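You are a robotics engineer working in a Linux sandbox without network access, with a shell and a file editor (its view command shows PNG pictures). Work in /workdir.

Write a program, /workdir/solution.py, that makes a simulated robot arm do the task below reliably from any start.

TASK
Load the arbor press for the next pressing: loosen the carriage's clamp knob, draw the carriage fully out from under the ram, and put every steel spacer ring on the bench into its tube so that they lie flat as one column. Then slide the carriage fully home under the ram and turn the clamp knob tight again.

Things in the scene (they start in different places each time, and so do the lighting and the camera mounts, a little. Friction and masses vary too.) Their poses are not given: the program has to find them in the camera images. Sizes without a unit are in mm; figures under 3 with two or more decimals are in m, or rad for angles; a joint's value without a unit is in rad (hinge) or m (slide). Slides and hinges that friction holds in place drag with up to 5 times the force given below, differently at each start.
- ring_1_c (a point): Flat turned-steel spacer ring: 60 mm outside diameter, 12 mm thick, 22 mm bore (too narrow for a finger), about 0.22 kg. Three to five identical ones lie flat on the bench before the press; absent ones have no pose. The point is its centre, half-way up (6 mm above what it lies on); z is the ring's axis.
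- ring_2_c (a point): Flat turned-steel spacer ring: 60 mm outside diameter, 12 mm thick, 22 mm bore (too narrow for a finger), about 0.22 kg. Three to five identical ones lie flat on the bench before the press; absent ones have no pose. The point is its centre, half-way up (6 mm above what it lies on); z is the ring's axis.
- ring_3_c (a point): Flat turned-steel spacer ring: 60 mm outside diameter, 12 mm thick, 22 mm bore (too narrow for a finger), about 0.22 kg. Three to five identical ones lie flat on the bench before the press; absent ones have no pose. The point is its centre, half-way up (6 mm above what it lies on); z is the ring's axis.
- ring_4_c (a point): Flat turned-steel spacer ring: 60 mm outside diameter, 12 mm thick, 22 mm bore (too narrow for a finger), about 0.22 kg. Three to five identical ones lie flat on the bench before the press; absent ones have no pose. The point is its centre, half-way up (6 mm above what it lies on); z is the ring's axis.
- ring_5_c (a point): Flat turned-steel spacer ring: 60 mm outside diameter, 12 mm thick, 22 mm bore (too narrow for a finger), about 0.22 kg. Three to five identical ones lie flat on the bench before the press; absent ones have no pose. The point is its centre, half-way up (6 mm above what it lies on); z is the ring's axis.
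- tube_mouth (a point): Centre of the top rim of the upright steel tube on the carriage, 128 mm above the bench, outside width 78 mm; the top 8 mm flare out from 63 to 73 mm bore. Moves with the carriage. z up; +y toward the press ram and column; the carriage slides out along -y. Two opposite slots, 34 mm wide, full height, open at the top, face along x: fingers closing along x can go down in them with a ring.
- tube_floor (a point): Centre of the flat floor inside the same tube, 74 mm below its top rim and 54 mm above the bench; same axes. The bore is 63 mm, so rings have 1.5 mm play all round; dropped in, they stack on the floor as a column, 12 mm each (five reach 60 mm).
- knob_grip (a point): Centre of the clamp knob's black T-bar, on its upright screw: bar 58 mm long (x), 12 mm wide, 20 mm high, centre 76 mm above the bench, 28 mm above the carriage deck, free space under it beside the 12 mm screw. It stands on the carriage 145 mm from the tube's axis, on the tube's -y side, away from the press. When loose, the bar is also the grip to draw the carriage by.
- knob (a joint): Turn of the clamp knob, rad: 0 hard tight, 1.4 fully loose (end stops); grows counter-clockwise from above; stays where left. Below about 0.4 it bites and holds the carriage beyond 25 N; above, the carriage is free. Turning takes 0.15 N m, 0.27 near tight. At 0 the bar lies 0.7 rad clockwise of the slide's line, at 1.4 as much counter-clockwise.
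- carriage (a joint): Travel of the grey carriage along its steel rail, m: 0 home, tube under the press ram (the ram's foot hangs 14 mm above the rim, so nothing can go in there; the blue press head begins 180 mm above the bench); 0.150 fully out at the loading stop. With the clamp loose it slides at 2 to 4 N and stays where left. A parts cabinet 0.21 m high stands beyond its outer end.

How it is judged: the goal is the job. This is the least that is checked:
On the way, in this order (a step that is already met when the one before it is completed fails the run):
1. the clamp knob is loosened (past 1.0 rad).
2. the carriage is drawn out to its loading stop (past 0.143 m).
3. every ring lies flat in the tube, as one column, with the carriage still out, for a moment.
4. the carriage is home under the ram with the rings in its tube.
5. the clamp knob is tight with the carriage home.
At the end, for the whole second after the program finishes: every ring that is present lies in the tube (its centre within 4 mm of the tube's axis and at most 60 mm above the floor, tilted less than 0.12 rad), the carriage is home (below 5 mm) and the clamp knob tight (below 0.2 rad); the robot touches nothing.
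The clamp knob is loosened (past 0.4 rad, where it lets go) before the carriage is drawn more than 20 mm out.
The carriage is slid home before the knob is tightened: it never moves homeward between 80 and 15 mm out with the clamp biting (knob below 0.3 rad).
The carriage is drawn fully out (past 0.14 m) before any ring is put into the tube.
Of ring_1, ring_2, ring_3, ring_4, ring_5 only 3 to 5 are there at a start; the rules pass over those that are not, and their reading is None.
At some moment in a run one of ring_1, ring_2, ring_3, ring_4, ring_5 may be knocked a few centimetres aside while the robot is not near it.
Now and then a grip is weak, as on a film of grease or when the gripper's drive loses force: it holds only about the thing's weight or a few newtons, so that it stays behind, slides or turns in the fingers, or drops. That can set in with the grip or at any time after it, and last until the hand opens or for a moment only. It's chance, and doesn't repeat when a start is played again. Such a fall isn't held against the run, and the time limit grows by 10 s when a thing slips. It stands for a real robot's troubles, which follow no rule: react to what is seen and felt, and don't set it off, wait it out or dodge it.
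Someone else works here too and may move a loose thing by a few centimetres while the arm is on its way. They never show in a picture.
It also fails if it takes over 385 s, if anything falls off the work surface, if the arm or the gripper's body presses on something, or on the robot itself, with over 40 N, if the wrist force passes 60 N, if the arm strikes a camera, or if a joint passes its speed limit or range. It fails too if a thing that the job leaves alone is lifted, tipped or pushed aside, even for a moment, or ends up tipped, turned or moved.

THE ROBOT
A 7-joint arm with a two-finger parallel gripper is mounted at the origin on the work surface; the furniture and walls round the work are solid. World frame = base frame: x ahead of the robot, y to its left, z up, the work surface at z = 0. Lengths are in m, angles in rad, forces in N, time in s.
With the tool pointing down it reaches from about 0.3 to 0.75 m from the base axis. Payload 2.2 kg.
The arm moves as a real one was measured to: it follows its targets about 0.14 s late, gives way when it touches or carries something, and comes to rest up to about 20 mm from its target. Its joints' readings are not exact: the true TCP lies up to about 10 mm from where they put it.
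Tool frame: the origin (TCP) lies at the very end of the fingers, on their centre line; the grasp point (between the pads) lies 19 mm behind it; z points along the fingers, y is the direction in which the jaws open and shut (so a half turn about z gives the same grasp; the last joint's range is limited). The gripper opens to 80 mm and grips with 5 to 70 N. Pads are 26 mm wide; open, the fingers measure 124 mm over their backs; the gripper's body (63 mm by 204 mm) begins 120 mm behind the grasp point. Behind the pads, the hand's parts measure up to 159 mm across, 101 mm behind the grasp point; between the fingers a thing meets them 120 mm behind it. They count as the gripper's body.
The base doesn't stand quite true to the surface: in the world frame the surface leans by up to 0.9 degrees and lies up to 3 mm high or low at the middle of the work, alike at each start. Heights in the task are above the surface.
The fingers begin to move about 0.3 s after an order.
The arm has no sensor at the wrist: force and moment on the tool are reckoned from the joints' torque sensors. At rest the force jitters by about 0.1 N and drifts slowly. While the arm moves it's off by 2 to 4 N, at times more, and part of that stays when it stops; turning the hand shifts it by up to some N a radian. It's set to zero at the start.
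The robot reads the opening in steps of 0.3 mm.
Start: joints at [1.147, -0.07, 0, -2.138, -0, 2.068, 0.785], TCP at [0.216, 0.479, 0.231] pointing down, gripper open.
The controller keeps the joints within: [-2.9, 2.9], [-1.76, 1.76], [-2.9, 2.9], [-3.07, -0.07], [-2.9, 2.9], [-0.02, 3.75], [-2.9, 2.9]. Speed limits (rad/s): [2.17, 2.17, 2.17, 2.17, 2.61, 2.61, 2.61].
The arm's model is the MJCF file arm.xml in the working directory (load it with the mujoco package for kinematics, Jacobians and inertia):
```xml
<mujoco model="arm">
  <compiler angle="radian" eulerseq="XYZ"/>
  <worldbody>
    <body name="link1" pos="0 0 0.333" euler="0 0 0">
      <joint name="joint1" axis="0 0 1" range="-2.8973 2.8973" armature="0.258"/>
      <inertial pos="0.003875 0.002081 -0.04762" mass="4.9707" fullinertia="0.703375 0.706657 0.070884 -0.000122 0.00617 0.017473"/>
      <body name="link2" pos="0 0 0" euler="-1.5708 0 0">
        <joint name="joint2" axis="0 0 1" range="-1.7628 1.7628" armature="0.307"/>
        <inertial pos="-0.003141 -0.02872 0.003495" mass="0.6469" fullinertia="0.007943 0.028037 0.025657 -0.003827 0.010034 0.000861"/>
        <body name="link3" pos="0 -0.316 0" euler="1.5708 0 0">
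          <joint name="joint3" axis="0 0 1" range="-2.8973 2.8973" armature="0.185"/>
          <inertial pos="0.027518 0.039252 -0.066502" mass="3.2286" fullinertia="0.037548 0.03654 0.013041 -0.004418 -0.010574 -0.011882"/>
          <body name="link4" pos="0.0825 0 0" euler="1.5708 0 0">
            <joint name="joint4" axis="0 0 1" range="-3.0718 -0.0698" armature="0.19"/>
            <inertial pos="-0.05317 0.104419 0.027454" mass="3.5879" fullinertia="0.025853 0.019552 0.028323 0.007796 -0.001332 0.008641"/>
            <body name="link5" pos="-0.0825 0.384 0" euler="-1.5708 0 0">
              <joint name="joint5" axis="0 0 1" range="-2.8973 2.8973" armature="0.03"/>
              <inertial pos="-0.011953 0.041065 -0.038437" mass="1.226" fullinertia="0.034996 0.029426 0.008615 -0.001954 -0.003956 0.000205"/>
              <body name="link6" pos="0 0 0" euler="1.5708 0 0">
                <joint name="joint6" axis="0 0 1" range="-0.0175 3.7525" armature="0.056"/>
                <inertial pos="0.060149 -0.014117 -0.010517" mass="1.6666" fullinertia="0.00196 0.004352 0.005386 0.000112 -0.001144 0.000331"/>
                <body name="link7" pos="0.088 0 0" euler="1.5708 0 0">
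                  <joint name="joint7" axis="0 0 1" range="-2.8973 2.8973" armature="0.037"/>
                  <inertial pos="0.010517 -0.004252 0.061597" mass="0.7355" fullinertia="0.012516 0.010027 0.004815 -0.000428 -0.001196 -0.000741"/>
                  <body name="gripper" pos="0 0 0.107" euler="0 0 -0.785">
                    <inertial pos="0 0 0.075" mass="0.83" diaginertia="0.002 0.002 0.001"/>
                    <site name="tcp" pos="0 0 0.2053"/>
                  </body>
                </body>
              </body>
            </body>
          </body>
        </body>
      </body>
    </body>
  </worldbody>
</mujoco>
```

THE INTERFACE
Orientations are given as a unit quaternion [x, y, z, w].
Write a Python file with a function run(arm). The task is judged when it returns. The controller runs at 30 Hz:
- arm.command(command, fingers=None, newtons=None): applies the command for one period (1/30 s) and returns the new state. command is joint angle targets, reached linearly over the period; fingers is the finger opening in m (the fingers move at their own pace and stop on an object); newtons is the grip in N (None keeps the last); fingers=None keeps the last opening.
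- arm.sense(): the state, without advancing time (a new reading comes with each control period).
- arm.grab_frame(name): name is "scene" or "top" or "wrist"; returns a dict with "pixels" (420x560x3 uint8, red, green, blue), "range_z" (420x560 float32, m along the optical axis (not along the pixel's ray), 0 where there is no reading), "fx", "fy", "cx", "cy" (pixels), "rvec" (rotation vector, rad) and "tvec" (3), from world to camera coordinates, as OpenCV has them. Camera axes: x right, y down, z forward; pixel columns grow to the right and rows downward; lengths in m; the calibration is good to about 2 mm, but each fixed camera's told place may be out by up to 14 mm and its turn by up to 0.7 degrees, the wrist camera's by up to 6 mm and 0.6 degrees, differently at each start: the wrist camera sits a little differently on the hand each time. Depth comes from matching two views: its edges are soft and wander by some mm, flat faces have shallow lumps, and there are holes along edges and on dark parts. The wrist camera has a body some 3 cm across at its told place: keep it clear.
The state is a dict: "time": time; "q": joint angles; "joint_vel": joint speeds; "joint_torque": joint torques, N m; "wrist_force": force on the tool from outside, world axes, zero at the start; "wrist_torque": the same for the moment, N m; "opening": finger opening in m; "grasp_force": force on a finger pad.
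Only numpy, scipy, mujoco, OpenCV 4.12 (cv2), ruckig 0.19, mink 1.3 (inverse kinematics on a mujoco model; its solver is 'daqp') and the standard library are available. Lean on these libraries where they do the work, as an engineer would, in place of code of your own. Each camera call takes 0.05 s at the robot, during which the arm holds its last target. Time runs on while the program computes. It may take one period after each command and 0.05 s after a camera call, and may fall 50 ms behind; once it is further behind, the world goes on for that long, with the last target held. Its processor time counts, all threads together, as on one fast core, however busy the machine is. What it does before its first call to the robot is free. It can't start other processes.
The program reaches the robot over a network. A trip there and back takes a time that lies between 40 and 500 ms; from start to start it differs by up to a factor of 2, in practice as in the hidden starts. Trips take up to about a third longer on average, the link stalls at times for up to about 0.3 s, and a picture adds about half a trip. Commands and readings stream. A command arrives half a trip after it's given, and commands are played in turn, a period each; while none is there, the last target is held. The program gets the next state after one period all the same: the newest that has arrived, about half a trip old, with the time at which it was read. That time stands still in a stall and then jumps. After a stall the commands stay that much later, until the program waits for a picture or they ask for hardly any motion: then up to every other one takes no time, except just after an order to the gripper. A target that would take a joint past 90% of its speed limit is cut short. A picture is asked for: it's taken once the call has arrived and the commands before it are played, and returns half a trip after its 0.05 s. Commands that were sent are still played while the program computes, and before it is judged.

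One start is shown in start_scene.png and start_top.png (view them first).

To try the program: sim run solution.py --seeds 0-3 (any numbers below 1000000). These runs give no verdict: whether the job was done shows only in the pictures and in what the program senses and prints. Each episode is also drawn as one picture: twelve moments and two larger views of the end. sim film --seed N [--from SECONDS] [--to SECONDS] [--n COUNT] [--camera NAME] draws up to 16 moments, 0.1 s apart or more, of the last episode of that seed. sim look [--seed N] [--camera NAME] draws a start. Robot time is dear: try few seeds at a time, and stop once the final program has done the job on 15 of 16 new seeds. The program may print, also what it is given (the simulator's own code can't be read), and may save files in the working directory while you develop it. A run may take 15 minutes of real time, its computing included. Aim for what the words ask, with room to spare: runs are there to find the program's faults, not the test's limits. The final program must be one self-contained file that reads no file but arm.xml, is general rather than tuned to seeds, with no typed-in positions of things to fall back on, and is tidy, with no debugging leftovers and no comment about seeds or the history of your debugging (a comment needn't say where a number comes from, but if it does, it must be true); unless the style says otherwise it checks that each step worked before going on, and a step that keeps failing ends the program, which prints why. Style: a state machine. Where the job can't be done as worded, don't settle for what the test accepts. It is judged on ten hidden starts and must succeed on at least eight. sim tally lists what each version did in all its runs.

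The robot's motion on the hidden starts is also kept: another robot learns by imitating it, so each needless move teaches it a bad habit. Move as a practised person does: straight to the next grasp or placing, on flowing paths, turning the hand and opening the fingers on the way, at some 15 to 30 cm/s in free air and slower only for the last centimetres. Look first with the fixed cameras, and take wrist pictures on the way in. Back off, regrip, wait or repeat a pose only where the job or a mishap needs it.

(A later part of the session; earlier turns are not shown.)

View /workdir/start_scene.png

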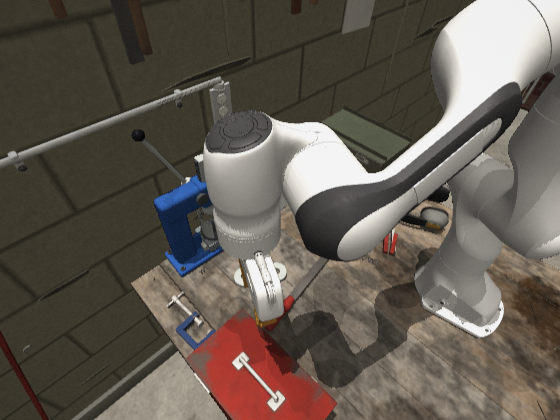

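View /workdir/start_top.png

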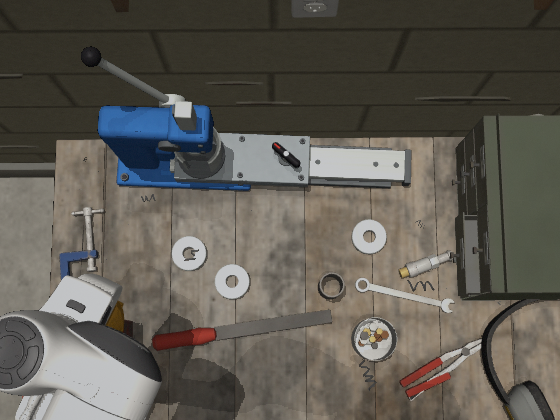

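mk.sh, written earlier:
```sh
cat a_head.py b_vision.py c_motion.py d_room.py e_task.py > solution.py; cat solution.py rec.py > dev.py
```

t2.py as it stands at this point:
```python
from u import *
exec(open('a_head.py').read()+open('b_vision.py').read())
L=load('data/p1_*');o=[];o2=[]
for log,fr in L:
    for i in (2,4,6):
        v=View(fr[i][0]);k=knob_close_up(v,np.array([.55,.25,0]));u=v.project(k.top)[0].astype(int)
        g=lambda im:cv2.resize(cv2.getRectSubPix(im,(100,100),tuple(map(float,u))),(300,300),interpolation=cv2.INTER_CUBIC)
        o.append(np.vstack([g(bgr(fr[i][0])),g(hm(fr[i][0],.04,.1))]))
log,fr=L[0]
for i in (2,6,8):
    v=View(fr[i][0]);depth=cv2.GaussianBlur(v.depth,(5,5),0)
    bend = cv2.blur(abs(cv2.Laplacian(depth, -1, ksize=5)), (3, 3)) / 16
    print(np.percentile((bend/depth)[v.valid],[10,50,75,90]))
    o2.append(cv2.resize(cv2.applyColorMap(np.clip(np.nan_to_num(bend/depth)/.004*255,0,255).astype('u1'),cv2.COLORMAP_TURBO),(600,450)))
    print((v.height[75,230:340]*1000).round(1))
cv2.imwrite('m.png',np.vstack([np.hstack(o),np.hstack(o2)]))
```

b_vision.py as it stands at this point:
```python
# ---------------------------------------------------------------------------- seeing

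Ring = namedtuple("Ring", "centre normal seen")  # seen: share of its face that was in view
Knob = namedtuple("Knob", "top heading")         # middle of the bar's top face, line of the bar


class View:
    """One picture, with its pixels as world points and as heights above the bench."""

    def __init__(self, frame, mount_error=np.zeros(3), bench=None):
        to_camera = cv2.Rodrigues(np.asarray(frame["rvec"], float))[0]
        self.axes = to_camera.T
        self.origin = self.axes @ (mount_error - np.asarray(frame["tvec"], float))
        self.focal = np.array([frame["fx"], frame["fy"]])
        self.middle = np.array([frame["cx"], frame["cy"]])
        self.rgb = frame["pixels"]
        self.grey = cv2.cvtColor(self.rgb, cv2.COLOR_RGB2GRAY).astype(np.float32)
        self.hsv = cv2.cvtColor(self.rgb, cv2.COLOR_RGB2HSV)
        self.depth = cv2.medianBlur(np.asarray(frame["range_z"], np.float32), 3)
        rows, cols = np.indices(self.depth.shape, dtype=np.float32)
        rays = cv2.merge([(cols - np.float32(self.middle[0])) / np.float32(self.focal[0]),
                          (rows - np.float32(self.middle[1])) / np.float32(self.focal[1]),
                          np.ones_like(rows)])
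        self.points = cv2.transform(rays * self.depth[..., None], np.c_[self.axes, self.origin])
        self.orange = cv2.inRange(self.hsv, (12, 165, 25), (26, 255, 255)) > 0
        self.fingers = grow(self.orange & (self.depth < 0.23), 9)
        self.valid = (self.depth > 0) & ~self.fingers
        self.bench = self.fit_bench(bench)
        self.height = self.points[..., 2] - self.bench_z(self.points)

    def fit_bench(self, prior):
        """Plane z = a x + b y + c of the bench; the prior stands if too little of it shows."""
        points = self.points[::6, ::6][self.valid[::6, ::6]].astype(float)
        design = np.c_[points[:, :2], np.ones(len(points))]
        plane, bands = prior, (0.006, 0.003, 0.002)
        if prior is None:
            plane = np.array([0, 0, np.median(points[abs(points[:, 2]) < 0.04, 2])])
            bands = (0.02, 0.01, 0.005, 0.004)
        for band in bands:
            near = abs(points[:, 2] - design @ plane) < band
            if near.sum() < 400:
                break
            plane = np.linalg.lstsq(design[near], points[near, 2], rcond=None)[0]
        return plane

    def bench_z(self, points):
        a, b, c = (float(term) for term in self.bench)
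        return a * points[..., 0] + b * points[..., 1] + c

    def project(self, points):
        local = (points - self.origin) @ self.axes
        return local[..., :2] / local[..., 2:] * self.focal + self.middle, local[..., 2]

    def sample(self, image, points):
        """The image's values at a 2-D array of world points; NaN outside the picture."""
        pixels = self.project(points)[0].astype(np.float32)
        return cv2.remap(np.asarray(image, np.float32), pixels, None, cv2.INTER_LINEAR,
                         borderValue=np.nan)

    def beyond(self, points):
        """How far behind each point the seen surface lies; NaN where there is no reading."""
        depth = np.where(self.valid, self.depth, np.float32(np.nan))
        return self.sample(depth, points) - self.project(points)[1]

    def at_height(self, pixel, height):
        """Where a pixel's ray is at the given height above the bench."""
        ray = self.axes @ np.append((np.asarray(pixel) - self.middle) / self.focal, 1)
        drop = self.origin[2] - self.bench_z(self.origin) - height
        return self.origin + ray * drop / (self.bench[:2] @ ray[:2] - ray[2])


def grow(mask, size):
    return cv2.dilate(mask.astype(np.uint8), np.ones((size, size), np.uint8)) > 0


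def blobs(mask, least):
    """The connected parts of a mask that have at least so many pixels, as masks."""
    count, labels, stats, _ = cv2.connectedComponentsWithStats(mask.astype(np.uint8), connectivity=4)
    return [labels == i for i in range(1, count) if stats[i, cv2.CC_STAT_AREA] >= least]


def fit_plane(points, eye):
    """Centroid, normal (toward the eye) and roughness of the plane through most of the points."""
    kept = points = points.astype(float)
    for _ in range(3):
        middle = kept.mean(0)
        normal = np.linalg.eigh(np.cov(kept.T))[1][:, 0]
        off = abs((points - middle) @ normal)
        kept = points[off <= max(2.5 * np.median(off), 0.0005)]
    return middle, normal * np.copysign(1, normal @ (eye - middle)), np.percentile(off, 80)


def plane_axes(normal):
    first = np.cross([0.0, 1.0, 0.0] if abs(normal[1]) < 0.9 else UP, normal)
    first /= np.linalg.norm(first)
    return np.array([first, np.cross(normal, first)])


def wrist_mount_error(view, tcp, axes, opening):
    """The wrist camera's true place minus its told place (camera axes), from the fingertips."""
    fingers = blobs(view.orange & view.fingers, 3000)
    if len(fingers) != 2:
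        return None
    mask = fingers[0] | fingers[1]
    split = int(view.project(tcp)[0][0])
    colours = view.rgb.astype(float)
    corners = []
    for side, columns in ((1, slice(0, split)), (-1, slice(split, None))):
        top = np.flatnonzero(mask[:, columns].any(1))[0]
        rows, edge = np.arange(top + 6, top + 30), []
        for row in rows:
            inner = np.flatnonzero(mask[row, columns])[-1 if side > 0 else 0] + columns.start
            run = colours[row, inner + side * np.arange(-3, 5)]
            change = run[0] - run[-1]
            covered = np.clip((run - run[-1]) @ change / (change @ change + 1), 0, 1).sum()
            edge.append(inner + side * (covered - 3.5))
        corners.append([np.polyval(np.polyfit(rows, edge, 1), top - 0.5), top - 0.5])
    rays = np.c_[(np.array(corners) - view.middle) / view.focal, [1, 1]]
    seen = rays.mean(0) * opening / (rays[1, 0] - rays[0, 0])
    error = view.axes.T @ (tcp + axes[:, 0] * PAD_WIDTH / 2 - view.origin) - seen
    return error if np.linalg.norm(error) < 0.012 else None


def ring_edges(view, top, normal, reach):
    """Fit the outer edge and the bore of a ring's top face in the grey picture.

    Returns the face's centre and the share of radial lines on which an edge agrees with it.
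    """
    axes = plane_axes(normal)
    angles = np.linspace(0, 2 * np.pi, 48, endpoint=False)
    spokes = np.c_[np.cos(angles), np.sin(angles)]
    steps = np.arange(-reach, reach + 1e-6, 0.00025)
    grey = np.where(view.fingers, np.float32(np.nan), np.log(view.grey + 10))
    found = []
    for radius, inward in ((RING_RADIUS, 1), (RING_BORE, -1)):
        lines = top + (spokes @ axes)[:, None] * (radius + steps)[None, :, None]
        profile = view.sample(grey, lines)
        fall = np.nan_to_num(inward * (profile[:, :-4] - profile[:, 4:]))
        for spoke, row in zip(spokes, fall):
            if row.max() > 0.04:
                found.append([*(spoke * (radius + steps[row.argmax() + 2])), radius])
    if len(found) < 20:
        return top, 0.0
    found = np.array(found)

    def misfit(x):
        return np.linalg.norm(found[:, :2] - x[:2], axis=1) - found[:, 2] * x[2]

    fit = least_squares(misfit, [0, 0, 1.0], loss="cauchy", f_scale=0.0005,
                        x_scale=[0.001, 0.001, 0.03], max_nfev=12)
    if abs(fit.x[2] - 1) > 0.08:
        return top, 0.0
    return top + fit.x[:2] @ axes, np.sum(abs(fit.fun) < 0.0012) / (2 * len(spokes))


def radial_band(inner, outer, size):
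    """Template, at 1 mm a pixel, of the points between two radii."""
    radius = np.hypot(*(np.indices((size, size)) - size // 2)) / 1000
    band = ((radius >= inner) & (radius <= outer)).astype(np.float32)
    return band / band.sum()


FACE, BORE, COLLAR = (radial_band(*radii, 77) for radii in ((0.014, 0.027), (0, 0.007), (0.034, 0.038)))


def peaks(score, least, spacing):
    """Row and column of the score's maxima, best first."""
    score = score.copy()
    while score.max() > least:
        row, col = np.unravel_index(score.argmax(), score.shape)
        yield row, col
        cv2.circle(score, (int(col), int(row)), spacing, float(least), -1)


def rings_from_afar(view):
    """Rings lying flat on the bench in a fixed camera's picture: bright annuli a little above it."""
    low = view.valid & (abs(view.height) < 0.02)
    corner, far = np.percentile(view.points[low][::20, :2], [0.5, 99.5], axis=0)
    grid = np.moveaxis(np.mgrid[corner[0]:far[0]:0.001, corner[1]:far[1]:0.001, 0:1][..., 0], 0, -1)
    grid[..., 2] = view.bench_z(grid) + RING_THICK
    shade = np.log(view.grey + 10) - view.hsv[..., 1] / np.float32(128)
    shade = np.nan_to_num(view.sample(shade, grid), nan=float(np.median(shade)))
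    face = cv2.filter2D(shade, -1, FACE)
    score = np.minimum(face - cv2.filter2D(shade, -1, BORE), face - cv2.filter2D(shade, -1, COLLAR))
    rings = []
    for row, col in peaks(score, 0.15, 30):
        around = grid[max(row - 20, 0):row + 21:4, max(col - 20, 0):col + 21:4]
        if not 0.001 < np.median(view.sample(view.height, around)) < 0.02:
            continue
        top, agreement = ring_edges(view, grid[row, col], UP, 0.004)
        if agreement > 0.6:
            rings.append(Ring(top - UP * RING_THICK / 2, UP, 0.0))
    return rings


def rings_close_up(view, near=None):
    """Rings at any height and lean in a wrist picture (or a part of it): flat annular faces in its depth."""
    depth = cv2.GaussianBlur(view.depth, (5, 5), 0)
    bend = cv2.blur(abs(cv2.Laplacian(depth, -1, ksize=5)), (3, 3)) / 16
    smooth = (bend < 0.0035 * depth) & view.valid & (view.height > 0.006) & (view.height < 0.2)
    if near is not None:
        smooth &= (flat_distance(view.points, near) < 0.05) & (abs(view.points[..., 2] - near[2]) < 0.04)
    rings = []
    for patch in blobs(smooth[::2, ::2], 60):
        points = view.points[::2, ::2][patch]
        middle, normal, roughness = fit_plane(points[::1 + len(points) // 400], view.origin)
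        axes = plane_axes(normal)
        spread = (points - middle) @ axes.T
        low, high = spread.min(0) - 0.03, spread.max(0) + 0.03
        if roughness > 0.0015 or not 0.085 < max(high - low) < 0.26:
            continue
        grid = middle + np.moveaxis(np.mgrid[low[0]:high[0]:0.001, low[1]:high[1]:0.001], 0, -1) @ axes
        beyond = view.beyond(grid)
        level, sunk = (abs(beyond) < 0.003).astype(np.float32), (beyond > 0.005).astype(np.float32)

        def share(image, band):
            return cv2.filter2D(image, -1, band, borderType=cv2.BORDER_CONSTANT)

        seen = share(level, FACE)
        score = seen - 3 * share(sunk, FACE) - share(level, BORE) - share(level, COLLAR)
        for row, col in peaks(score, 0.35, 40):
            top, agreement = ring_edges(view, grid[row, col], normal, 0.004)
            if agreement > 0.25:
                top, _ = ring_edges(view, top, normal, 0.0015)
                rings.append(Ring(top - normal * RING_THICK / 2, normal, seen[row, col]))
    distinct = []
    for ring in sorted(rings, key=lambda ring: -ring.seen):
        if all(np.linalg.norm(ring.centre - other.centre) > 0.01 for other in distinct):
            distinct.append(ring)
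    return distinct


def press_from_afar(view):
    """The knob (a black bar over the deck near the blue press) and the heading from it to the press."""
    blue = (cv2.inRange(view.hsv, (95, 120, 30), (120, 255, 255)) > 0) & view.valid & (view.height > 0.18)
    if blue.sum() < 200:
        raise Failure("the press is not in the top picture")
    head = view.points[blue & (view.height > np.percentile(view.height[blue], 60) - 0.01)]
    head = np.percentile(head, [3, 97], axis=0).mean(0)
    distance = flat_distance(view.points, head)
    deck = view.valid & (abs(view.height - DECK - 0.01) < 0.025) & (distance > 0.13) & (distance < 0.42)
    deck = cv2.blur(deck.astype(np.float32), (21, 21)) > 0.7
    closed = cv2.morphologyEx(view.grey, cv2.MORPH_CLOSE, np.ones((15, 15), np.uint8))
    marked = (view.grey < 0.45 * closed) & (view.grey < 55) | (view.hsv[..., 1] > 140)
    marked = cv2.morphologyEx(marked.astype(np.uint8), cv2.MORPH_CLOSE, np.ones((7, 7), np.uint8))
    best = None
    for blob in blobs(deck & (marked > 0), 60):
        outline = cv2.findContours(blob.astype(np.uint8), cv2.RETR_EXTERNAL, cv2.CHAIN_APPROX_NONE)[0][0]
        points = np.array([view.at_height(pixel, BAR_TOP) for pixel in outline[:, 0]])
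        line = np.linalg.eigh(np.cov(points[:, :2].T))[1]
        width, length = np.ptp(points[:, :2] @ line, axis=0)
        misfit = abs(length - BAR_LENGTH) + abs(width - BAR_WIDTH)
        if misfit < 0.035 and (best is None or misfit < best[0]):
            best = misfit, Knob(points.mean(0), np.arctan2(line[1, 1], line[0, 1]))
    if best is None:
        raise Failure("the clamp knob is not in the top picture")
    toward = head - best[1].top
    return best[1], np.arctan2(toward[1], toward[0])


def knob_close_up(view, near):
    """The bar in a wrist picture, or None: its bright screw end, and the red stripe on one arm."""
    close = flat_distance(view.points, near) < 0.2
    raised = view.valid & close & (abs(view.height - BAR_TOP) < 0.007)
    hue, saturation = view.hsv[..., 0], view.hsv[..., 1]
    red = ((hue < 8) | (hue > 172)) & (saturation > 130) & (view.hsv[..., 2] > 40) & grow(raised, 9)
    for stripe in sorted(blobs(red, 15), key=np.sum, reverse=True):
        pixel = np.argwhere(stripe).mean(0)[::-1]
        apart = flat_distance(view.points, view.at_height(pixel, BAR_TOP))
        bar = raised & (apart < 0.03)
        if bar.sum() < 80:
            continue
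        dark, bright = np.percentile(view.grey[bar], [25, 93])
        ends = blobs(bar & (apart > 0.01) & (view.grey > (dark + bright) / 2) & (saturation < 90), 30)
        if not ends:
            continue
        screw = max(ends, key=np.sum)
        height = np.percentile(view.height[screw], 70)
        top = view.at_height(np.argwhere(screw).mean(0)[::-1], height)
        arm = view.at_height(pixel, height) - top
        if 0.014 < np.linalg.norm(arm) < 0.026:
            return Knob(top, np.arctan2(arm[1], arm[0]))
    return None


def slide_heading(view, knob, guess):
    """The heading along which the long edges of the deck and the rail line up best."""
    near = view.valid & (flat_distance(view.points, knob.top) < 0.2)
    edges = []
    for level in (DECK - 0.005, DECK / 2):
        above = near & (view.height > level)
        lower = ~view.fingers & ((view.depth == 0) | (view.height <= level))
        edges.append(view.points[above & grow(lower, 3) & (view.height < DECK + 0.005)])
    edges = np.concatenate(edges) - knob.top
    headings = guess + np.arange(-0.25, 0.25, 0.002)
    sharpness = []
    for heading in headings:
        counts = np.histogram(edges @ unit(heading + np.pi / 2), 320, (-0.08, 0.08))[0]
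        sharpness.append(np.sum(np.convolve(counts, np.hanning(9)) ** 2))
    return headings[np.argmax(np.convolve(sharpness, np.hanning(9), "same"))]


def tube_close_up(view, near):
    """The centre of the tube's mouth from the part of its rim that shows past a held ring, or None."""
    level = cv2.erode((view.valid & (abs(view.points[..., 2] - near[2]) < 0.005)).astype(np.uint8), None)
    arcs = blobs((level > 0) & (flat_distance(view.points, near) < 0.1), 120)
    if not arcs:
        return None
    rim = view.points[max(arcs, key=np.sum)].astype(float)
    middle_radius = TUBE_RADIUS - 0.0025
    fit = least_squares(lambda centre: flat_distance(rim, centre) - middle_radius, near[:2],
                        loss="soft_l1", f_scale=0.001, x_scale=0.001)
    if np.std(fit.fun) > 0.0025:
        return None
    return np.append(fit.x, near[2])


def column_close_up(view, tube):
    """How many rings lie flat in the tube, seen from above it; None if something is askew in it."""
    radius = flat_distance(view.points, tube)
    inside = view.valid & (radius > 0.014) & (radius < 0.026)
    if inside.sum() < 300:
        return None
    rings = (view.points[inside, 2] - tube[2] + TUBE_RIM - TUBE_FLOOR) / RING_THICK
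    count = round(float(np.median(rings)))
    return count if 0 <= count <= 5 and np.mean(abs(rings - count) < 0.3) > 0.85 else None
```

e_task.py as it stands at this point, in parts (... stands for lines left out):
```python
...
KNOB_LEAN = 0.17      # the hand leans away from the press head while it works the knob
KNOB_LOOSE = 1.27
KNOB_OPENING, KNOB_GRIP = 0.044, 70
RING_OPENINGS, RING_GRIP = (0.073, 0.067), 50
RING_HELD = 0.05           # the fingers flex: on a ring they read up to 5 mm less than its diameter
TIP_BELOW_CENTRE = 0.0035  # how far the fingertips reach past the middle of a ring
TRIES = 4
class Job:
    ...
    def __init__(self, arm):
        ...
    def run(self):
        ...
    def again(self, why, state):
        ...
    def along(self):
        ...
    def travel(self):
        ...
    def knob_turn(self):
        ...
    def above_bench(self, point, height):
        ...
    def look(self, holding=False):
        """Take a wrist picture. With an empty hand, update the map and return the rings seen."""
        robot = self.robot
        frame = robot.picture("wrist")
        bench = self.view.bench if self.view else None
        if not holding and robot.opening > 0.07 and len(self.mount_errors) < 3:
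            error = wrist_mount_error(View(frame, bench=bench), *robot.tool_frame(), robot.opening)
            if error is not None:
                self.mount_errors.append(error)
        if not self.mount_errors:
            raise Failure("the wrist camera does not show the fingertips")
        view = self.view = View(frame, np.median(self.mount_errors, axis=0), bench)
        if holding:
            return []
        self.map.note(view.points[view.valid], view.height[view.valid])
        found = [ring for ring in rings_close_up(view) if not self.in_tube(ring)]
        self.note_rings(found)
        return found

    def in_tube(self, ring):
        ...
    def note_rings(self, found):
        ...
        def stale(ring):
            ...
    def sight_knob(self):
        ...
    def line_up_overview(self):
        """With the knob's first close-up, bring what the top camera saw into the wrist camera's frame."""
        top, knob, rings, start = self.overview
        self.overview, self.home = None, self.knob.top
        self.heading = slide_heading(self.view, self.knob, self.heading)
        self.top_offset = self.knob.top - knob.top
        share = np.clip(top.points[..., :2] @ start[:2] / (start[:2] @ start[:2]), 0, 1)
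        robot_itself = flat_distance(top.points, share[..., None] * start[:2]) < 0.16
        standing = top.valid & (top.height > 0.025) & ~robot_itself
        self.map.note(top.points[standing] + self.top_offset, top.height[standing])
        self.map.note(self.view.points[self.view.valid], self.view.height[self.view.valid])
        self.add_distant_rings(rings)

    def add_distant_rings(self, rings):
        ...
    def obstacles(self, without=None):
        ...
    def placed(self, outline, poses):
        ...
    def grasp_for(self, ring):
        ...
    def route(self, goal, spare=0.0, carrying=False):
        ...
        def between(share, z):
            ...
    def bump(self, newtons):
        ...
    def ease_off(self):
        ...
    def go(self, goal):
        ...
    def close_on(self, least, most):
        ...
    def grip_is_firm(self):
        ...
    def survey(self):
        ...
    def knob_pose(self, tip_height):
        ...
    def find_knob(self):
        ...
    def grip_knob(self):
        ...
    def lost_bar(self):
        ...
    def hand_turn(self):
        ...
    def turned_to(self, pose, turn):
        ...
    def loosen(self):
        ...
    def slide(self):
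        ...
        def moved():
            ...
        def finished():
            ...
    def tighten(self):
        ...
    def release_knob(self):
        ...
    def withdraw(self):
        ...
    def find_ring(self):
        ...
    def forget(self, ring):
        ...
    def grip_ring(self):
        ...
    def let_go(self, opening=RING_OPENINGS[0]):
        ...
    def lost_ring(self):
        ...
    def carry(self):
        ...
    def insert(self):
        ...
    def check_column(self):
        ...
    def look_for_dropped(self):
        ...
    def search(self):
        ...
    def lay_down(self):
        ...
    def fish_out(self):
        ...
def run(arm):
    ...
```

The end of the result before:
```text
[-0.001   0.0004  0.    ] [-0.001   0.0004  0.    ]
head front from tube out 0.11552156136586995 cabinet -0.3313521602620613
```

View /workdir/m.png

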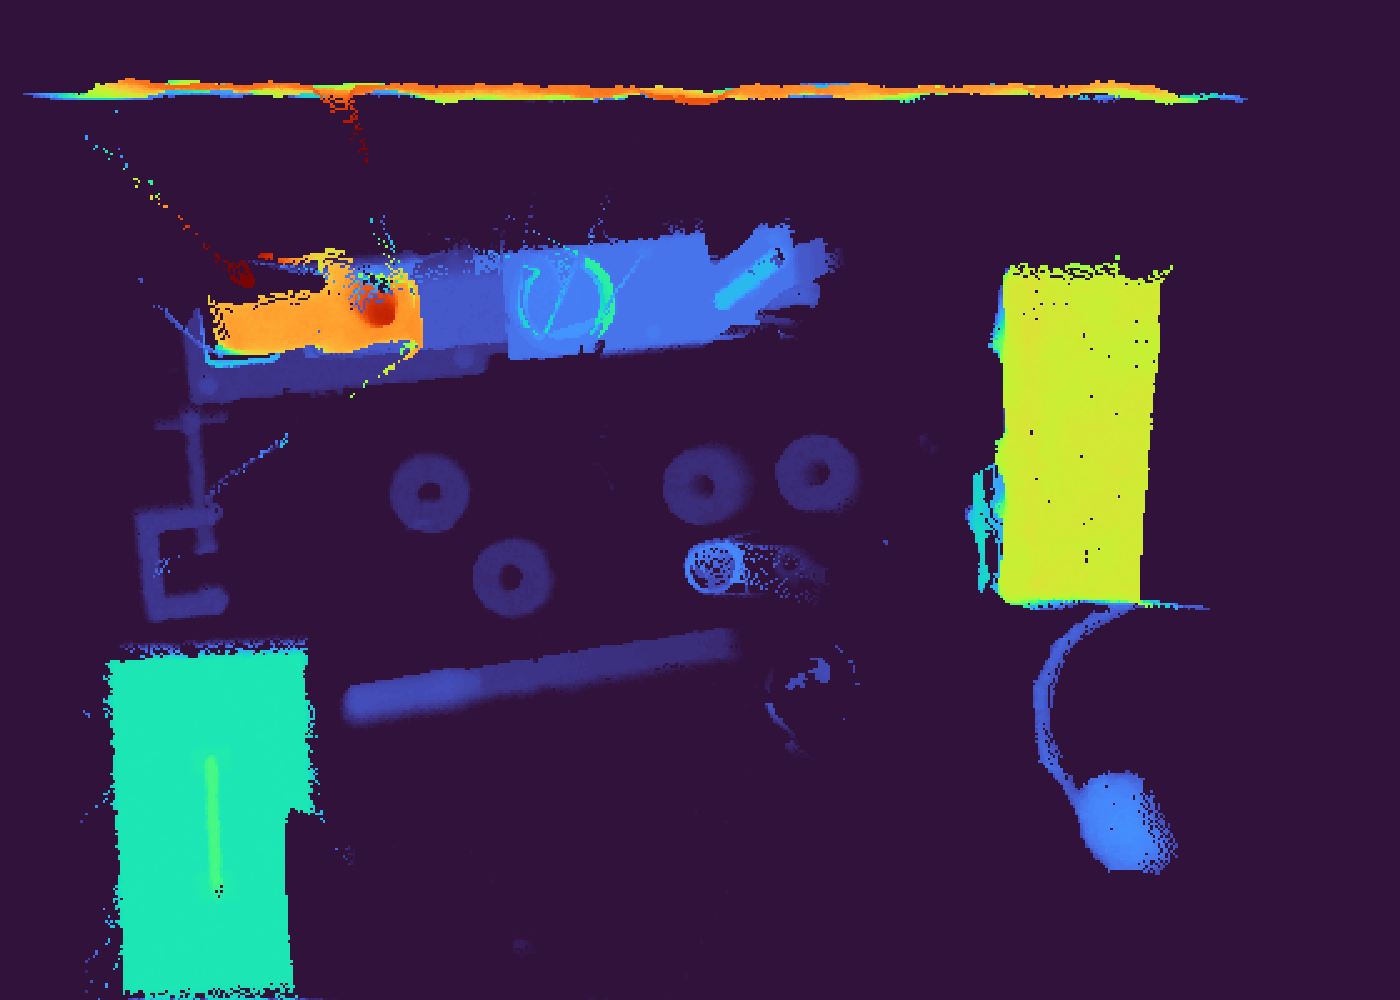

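```bash
cd /workdir; python - <<'E'
s=open('b_vision.py').read()
s=s.replace('''    def project(self''','''    def surface(self):
        """Points and heights without the false ones that trail off the edges of tall things."""
        step = cv2.morphologyEx(self.depth, cv2.MORPH_GRADIENT, np.ones((3, 3), np.uint8))
        solid = self.valid & (step < 0.07 * self.depth)
        return self.points[solid], self.height[solid]

    def project(self''')
open('b_vision.py','w').write(s)
s=open('e_task.py').read()
s=s.replace("self.map.note(view.points[view.valid], view.height[view.valid])","self.map.note(*view.surface())").replace("self.map.note(self.view.points[self.view.valid], self.view.height[self.view.valid])","self.map.note(*self.view.surface())")
s=s.replace('''        share = np.clip(top.points[..., :2] @ start[:2] / (start[:2] @ start[:2]), 0, 1)
        robot_itself = flat_distance(top.points, share[..., None] * start[:2]) < 0.16
        standing = top.valid & (top.height > 0.025) & ~robot_itself
        self.map.note(top.points[standing] + self.top_offset, top.height[standing])
''','''        points, heights = top.surface()
        points, heights = points[heights > 0.025], heights[heights > 0.025]
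        share = np.clip(points[:, :2] @ start[:2] / (start[:2] @ start[:2]), 0, 1)
        not_robot = flat_distance(points, share[:, None] * start[:2]) > 0.16
        self.map.note(points[not_robot] + self.top_offset, heights[not_robot])
''')
open('e_task.py','w').write(s)
E
sh mk.sh; sim run dev.py --seeds 0-3
```

```text
seed 0: ran (73.33 s, 1.53 s of it while the program computed)
  peaks (forces smoothed over 0.04 s; joint_speed as a share of its limit): {'wrist_N': 20.14, 'joint_speed': 0.54}; upsets: ['ring_2 knocked at 49.4 s']
  printed:
    10.6 s: carriage at 150.9 mm, knob at 1.31 rad
    12.2 s: a ring was not where it had been seen
    DBG [0.0518 0.6981 3.6932] [ 0.0091 -0.0087  0.9999] [-0.8813  0.0856  0.    ]
    DBG seat [ 0.4221 -0.3085 -0.052   4.2855 -3.4889] [-2.1524  1.8592 -0.9324]
    20.1 s: ring 1 placed
    24.9 s: a ring slipped out of the fingers
    DBG [-0.3807  3.1326  7.5074] [ 0.0122 -0.0094  0.9999] [-0.6053  0.4971  0.    ]
    DBG seat [ 0.7019  0.1021  1.3728  7.6175 -3.8824] [-3.3477  3.863  -1.3415]
    34.2 s: ring 2 placed
    DBG [-0.3525  1.2629  2.1341] [ 0.0133 -0.0086  0.9999] [ 0.3904 -0.0878  0.    ]
    42.2 s: a ring did not go down the tube
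    DBG [-0.0073  0.9357  2.2477] [ 0.0134 -0.0097  0.9999] [0.0656 0.0053 0.    ]
    DBG seat [ 1.0267 -0.4708 -0.4022  5.1699 -5.2597] [-2.2055 -0.5779 -0.6108]
    44.6 s: ring 3 placed
    DBG [-0.2063  1.1258  2.1309] [ 0.0165 -0.0147  0.9998] [-0.2803 -0.0059  0.    ]
    DBG seat [ 0.3337  0.2419 -0.4206  2.5262 -4.0833] [-2.5921 -0.4877 -0.9606]
    53.1 s: ring 4 placed
    DBG [0.1546 1.4628 3.929 ] [ 0.0131 -0.0129  0.9998] [ 0.1463 -0.1813  0.    ]
    DBG seat [-0.4278  0.3798 -0.348   2.4016 -4.4223] [-2.3337 -0.4553 -0.3262]
    61.2 s: ring 5 placed
    70.4 s: carriage at 0.8 mm, knob at -0.00 rad
    done: 5 rings in the tube, carriage home, knob tight
    survey@0.0 find_knob@1.1 grip_knob@3.8 loosen@5.9 slide@7.3 release_knob@9.3 find_ring@10.6 find_ring@12.2 grip_ring@14.2 carry@15.7 insert@18.0 find_ring@20.1 grip_ring@22.4 carry@24.1 look_for_dropped@24.9 find_ring@26.9 grip_ring@28.2 carry@30.0 insert@32.2 find_ring@34.2 grip_ring@36.5 carry@38.1 insert@40.4 carry@42.2 insert@42.8 find_ring@44.6 grip_ring@47.3 carry@48.8 insert@51.4 find_ring@53.1 grip_ring@55.5 carry@57.3 insert@59.7 find_ring@61.2 check_column@61.2 grip_knob@62.9 slide@65.3 tighten@67.2 release_knob@69.0 withdraw@70.4
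    total 5 mount [[-1.0968 -2.5222  0.3518]
     [-0.9635 -2.7917  0.8958]
     [-1.1372 -2.7619  0.5619]]
    /workdir/data/r_1799219930268640136.pkl
seed 1: ran (61.07 s, 1.07 s of it while the program computed)
  peaks (forces smoothed over 0.04 s; joint_speed as a share of its limit): {'wrist_N': 24.31, 'joint_speed': 0.54}; upsets: ['ring_3 knocked at 59.4 s']
  printed:
    9.9 s: carriage at 150.6 mm, knob at 1.28 rad
    DBG [ 0.2228 -0.7525  3.4278] [ 0.0043 -0.0167  0.9999] [-0.7189  0.4537  0.    ]
    DBG seat [ 0.0724 -0.2529 -0.5587 -0.1643  0.0362] [ 1.1659  3.4833 -0.5853]
    17.6 s: ring 1 placed
    DBG [0.0063 1.1362 2.9509] [ 0.0064 -0.0195  0.9998] [-0.624   0.3309  0.    ]
    DBG seat [-0.9406  1.1887 -0.6683  0.573  -0.465 ] [2.0401 2.5317 0.282 ]
    25.6 s: ring 2 placed
    DBG [0.0501 0.8099 3.2056] [ 0.0062 -0.0187  0.9998] [-0.2612  0.1838  0.    ]
    DBG seat [-1.5684  0.2985 -0.6745 -0.2603 -0.9634] [1.1668 1.8732 0.9892]
    33.5 s: ring 3 placed
    DBG [ 0.4402 -1.1971  4.5852] [ 0.002  -0.0147  0.9999] [ 0.2107 -0.1322  0.    ]
    DBG seat [-0.3354 -0.8323  0.3315 -0.2644 -1.1029] [1.6809 2.4421 0.9008]
    41.6 s: ring 4 placed
    DBG [ 0.2984 -0.6894  2.9128] [ 0.012  -0.011   0.9999] [0.1885 0.0002 0.    ]
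    DBG seat [-0.007  -1.0308 -0.499   0.5702 -0.5717] [1.776  2.0037 0.7276]
    49.5 s: ring 5 placed
    58.2 s: carriage at 0.4 mm, knob at 0.01 rad
    done: 5 rings in the tube, carriage home, knob tight
    survey@0.0 find_knob@0.9 grip_knob@3.4 loosen@5.3 slide@6.7 release_knob@8.6 find_ring@9.9 grip_ring@12.1 carry@13.7 insert@15.8 find_ring@17.6 grip_ring@20.1 carry@21.6 insert@23.9 find_ring@25.6 grip_ring@28.1 carry@29.6 insert@31.8 find_ring@33.5 grip_ring@35.9 carry@37.5 insert@40.0 find_ring@41.6 grip_ring@44.0 carry@45.5 insert@47.8 find_ring@49.5 check_column@49.5 grip_knob@51.0 slide@53.2 tighten@55.3 release_knob@57.1 withdraw@58.2
    total 5 mount [[ 4.7334 -2.0001 -0.6813]
     [ 4.7076 -1.9073  0.5111]
     [ 4.6785 -1.9269 -0.2885]]
    /workdir/data/r_1799219915766015103.pkl
seed 2: ran (81.28 s, 1.75 s of it while the program computed)
  peaks (forces smoothed over 0.04 s; joint_speed as a share of its limit): {'wrist_N': 19.23, 'joint_speed': 0.56}; upsets: ['ring_1 was moved 19 mm at 4.9 s', 'ring_5 knocked at 79.7 s']
  printed:
    10.7 s: carriage at 150.9 mm, knob at 1.27 rad
    12.4 s: a ring was not where it had been seen
    16.7 s: a ring slipped out of the fingers
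    DBG [-0.1563 -0.1978  3.095 ] [-0.0021 -0.0142  0.9999] [-1.5094  1.2167  0.    ]
    DBG seat [-1.1601 -0.0975 -1.8144  3.3313 -3.4075] [ 0.6525 -0.1322 -0.5616]
    25.9 s: ring 1 placed
    DBG [-0.1898  1.0984  3.3188] [-0.0003 -0.0144  0.9999] [-0.2715  0.5573  0.    ]
    34.1 s: a ring did not go down the tube
    DBG [-0.1557  0.7361  3.0911] [-0.0009 -0.0164  0.9999] [0.4632 0.4864 0.    ]
    DBG seat [-0.0625 -1.2992 -0.0673  3.9509 -3.2479] [-0.9726  2.5884 -1.6711]
    36.9 s: ring 2 placed
    DBG [-0.2494 -0.7725  5.0466] [ 0.0012 -0.0174  0.9998] [-0.951  -0.0492  0.    ]
    DBG seat [ 0.7275 -1.1573 -1.6855  2.6779 -3.0685] [ 0.1619  0.713  -0.8864]
    46.5 s: ring 3 placed
    DBG [-0.1041 -0.1607  2.9538] [ 0.0014 -0.0159  0.9999] [-0.7901  0.1078  0.    ]
    DBG seat [-0.5098 -0.8424 -1.7045  1.9599 -4.0317] [ 0.0446 -0.0301  0.2034]
    54.5 s: ring 4 placed
    60.7 s: a ring slipped out of the fingers
    DBG [-0.0943 -0.753   2.4777] [ 0.0035 -0.0113  0.9999] [-0.2935  0.0834  0.    ]
    DBG seat [ 0.3134 -1.8881 -1.6604  2.8166 -4.142 ] [ 0.178  -0.4009  0.0465]
    69.5 s: ring 5 placed
    78.4 s: carriage at 0.2 mm, knob at 0.00 rad
    done: 5 rings in the tube, carriage home, knob tight
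    survey@0.0 find_knob@1.2 grip_knob@3.9 loosen@6.1 slide@7.5 release_knob@9.4 find_ring@10.7 find_ring@12.4 grip_ring@14.3 carry@15.9 look_for_dropped@16.7 find_ring@18.4 grip_ring@19.9 carry@21.6 insert@23.8 find_ring@25.9 grip_ring@28.3 carry@29.9 insert@32.2 carry@34.1 insert@35.0 find_ring@36.9 grip_ring@40.0 carry@41.6 insert@44.7 find_ring@46.5 grip_ring@48.9 carry@50.5 insert@52.8 find_ring@54.5 grip_ring@57.1 carry@60.0 look_for_dropped@60.7 find_ring@62.6 grip_ring@63.8 carry@65.4 insert@67.8 find_ring@69.5 check_column@69.5 grip_knob@71.1 slide@73.4 tighten@75.3 release_knob@77.0 withdraw@78.4
    total 5 mount [[-0.6894 -3.0134 -1.7662]
     [-0.6955 -3.0324 -2.0314]
     [-1.0115 -2.9914 -1.5809]]
    /workdir/data/r_1799219948217369714.pkl
seed 3: ran (83.36 s, 1.12 s of it while the program computed)
  peaks (forces smoothed over 0.04 s; joint_speed as a share of its limit): {'wrist_N': 24.44, 'joint_speed': 0.54}; upsets: ['ring_1 was moved 25 mm at 2.7 s', 'ring_5 knocked at 36.7 s']
  printed:
    10.7 s: carriage at 150.6 mm, knob at 1.27 rad
    DBG [-0.3185  0.6923  3.5482] [ 0.0176 -0.0105  0.9998] [-0.9973  0.366   0.    ]
    DBG seat [ 0.1159 -0.0767  0.1435  4.9045 -0.9175] [ 0.6919 -0.1659 -1.3402]
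    23.6 s: ring 1 placed
    DBG [-0.3419  0.3367  3.6209] [ 0.0149 -0.0091  0.9998] [-0.2564  0.2045  0.    ]
    DBG seat [ 0.4651 -0.6824  0.0618  8.0021 -0.6604] [ 0.0744 -0.2204 -1.9674]
    35.4 s: ring 2 placed
    DBG [-0.3231 -0.9992  6.0672] [ 0.0082 -0.0147  0.9999] [ 0.2837 -0.1839  0.    ]
    DBG seat [ 1.0064 -0.456  -0.1432  2.0539  0.7582] [-0.6613  0.3074 -2.0574]
    45.8 s: ring 3 placed
    DBG [-0.3209 -0.4448  3.4969] [-0.0117 -0.0096  0.9999] [-0.5758  0.0431  0.    ]
    DBG seat [ 0.2332 -0.84    0.0489 -3.9642 -0.6492] [-0.0751 -0.7769 -0.4145]
    57.7 s: ring 4 placed
    DBG [-0.2415 -0.4877  3.5417] [ 0.0096 -0.0197  0.9998] [0.0848 0.0058 0.    ]
    DBG seat [ 0.7403 -1.2134 -0.1801  5.1519 -0.7363] [-0.6439  0.3591 -0.8213]
    69.1 s: ring 5 placed
    80.4 s: carriage at 0.4 mm, knob at 0.01 rad
    done: 5 rings in the tube, carriage home, knob tight
    survey@0.0 find_knob@1.1 grip_knob@3.8 loosen@5.8 slide@7.3 release_knob@9.4 find_ring@10.7 grip_ring@14.9 carry@17.7 insert@21.6 find_ring@23.6 grip_ring@27.1 carry@29.5 insert@33.5 find_ring@35.4 grip_ring@39.5 carry@41.0 insert@44.1 find_ring@45.8 grip_ring@49.6 carry@52.0 insert@56.0 find_ring@57.7 grip_ring@61.9 carry@64.2 insert@67.3 find_ring@69.1 check_column@69.1 grip_knob@72.9 slide@75.3 tighten@77.4 release_knob@79.1 withdraw@80.4
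    total 5 mount [[0.4402 0.0213 2.1574]
     [0.5107 0.6905 3.1026]
     [0.6992 0.5947 2.2264]]
    /workdir/data/r_1799219933763068206.pkl
seed 0 drawn, picture: /workdir/pics/film_11_0.png
seed 1 drawn, picture: /workdir/pics/film_11_1.png
seed 2 drawn, picture: /workdir/pics/film_11_2.png
seed 3 drawn, picture: /workdir/pics/film_11_3.png
4 run
```

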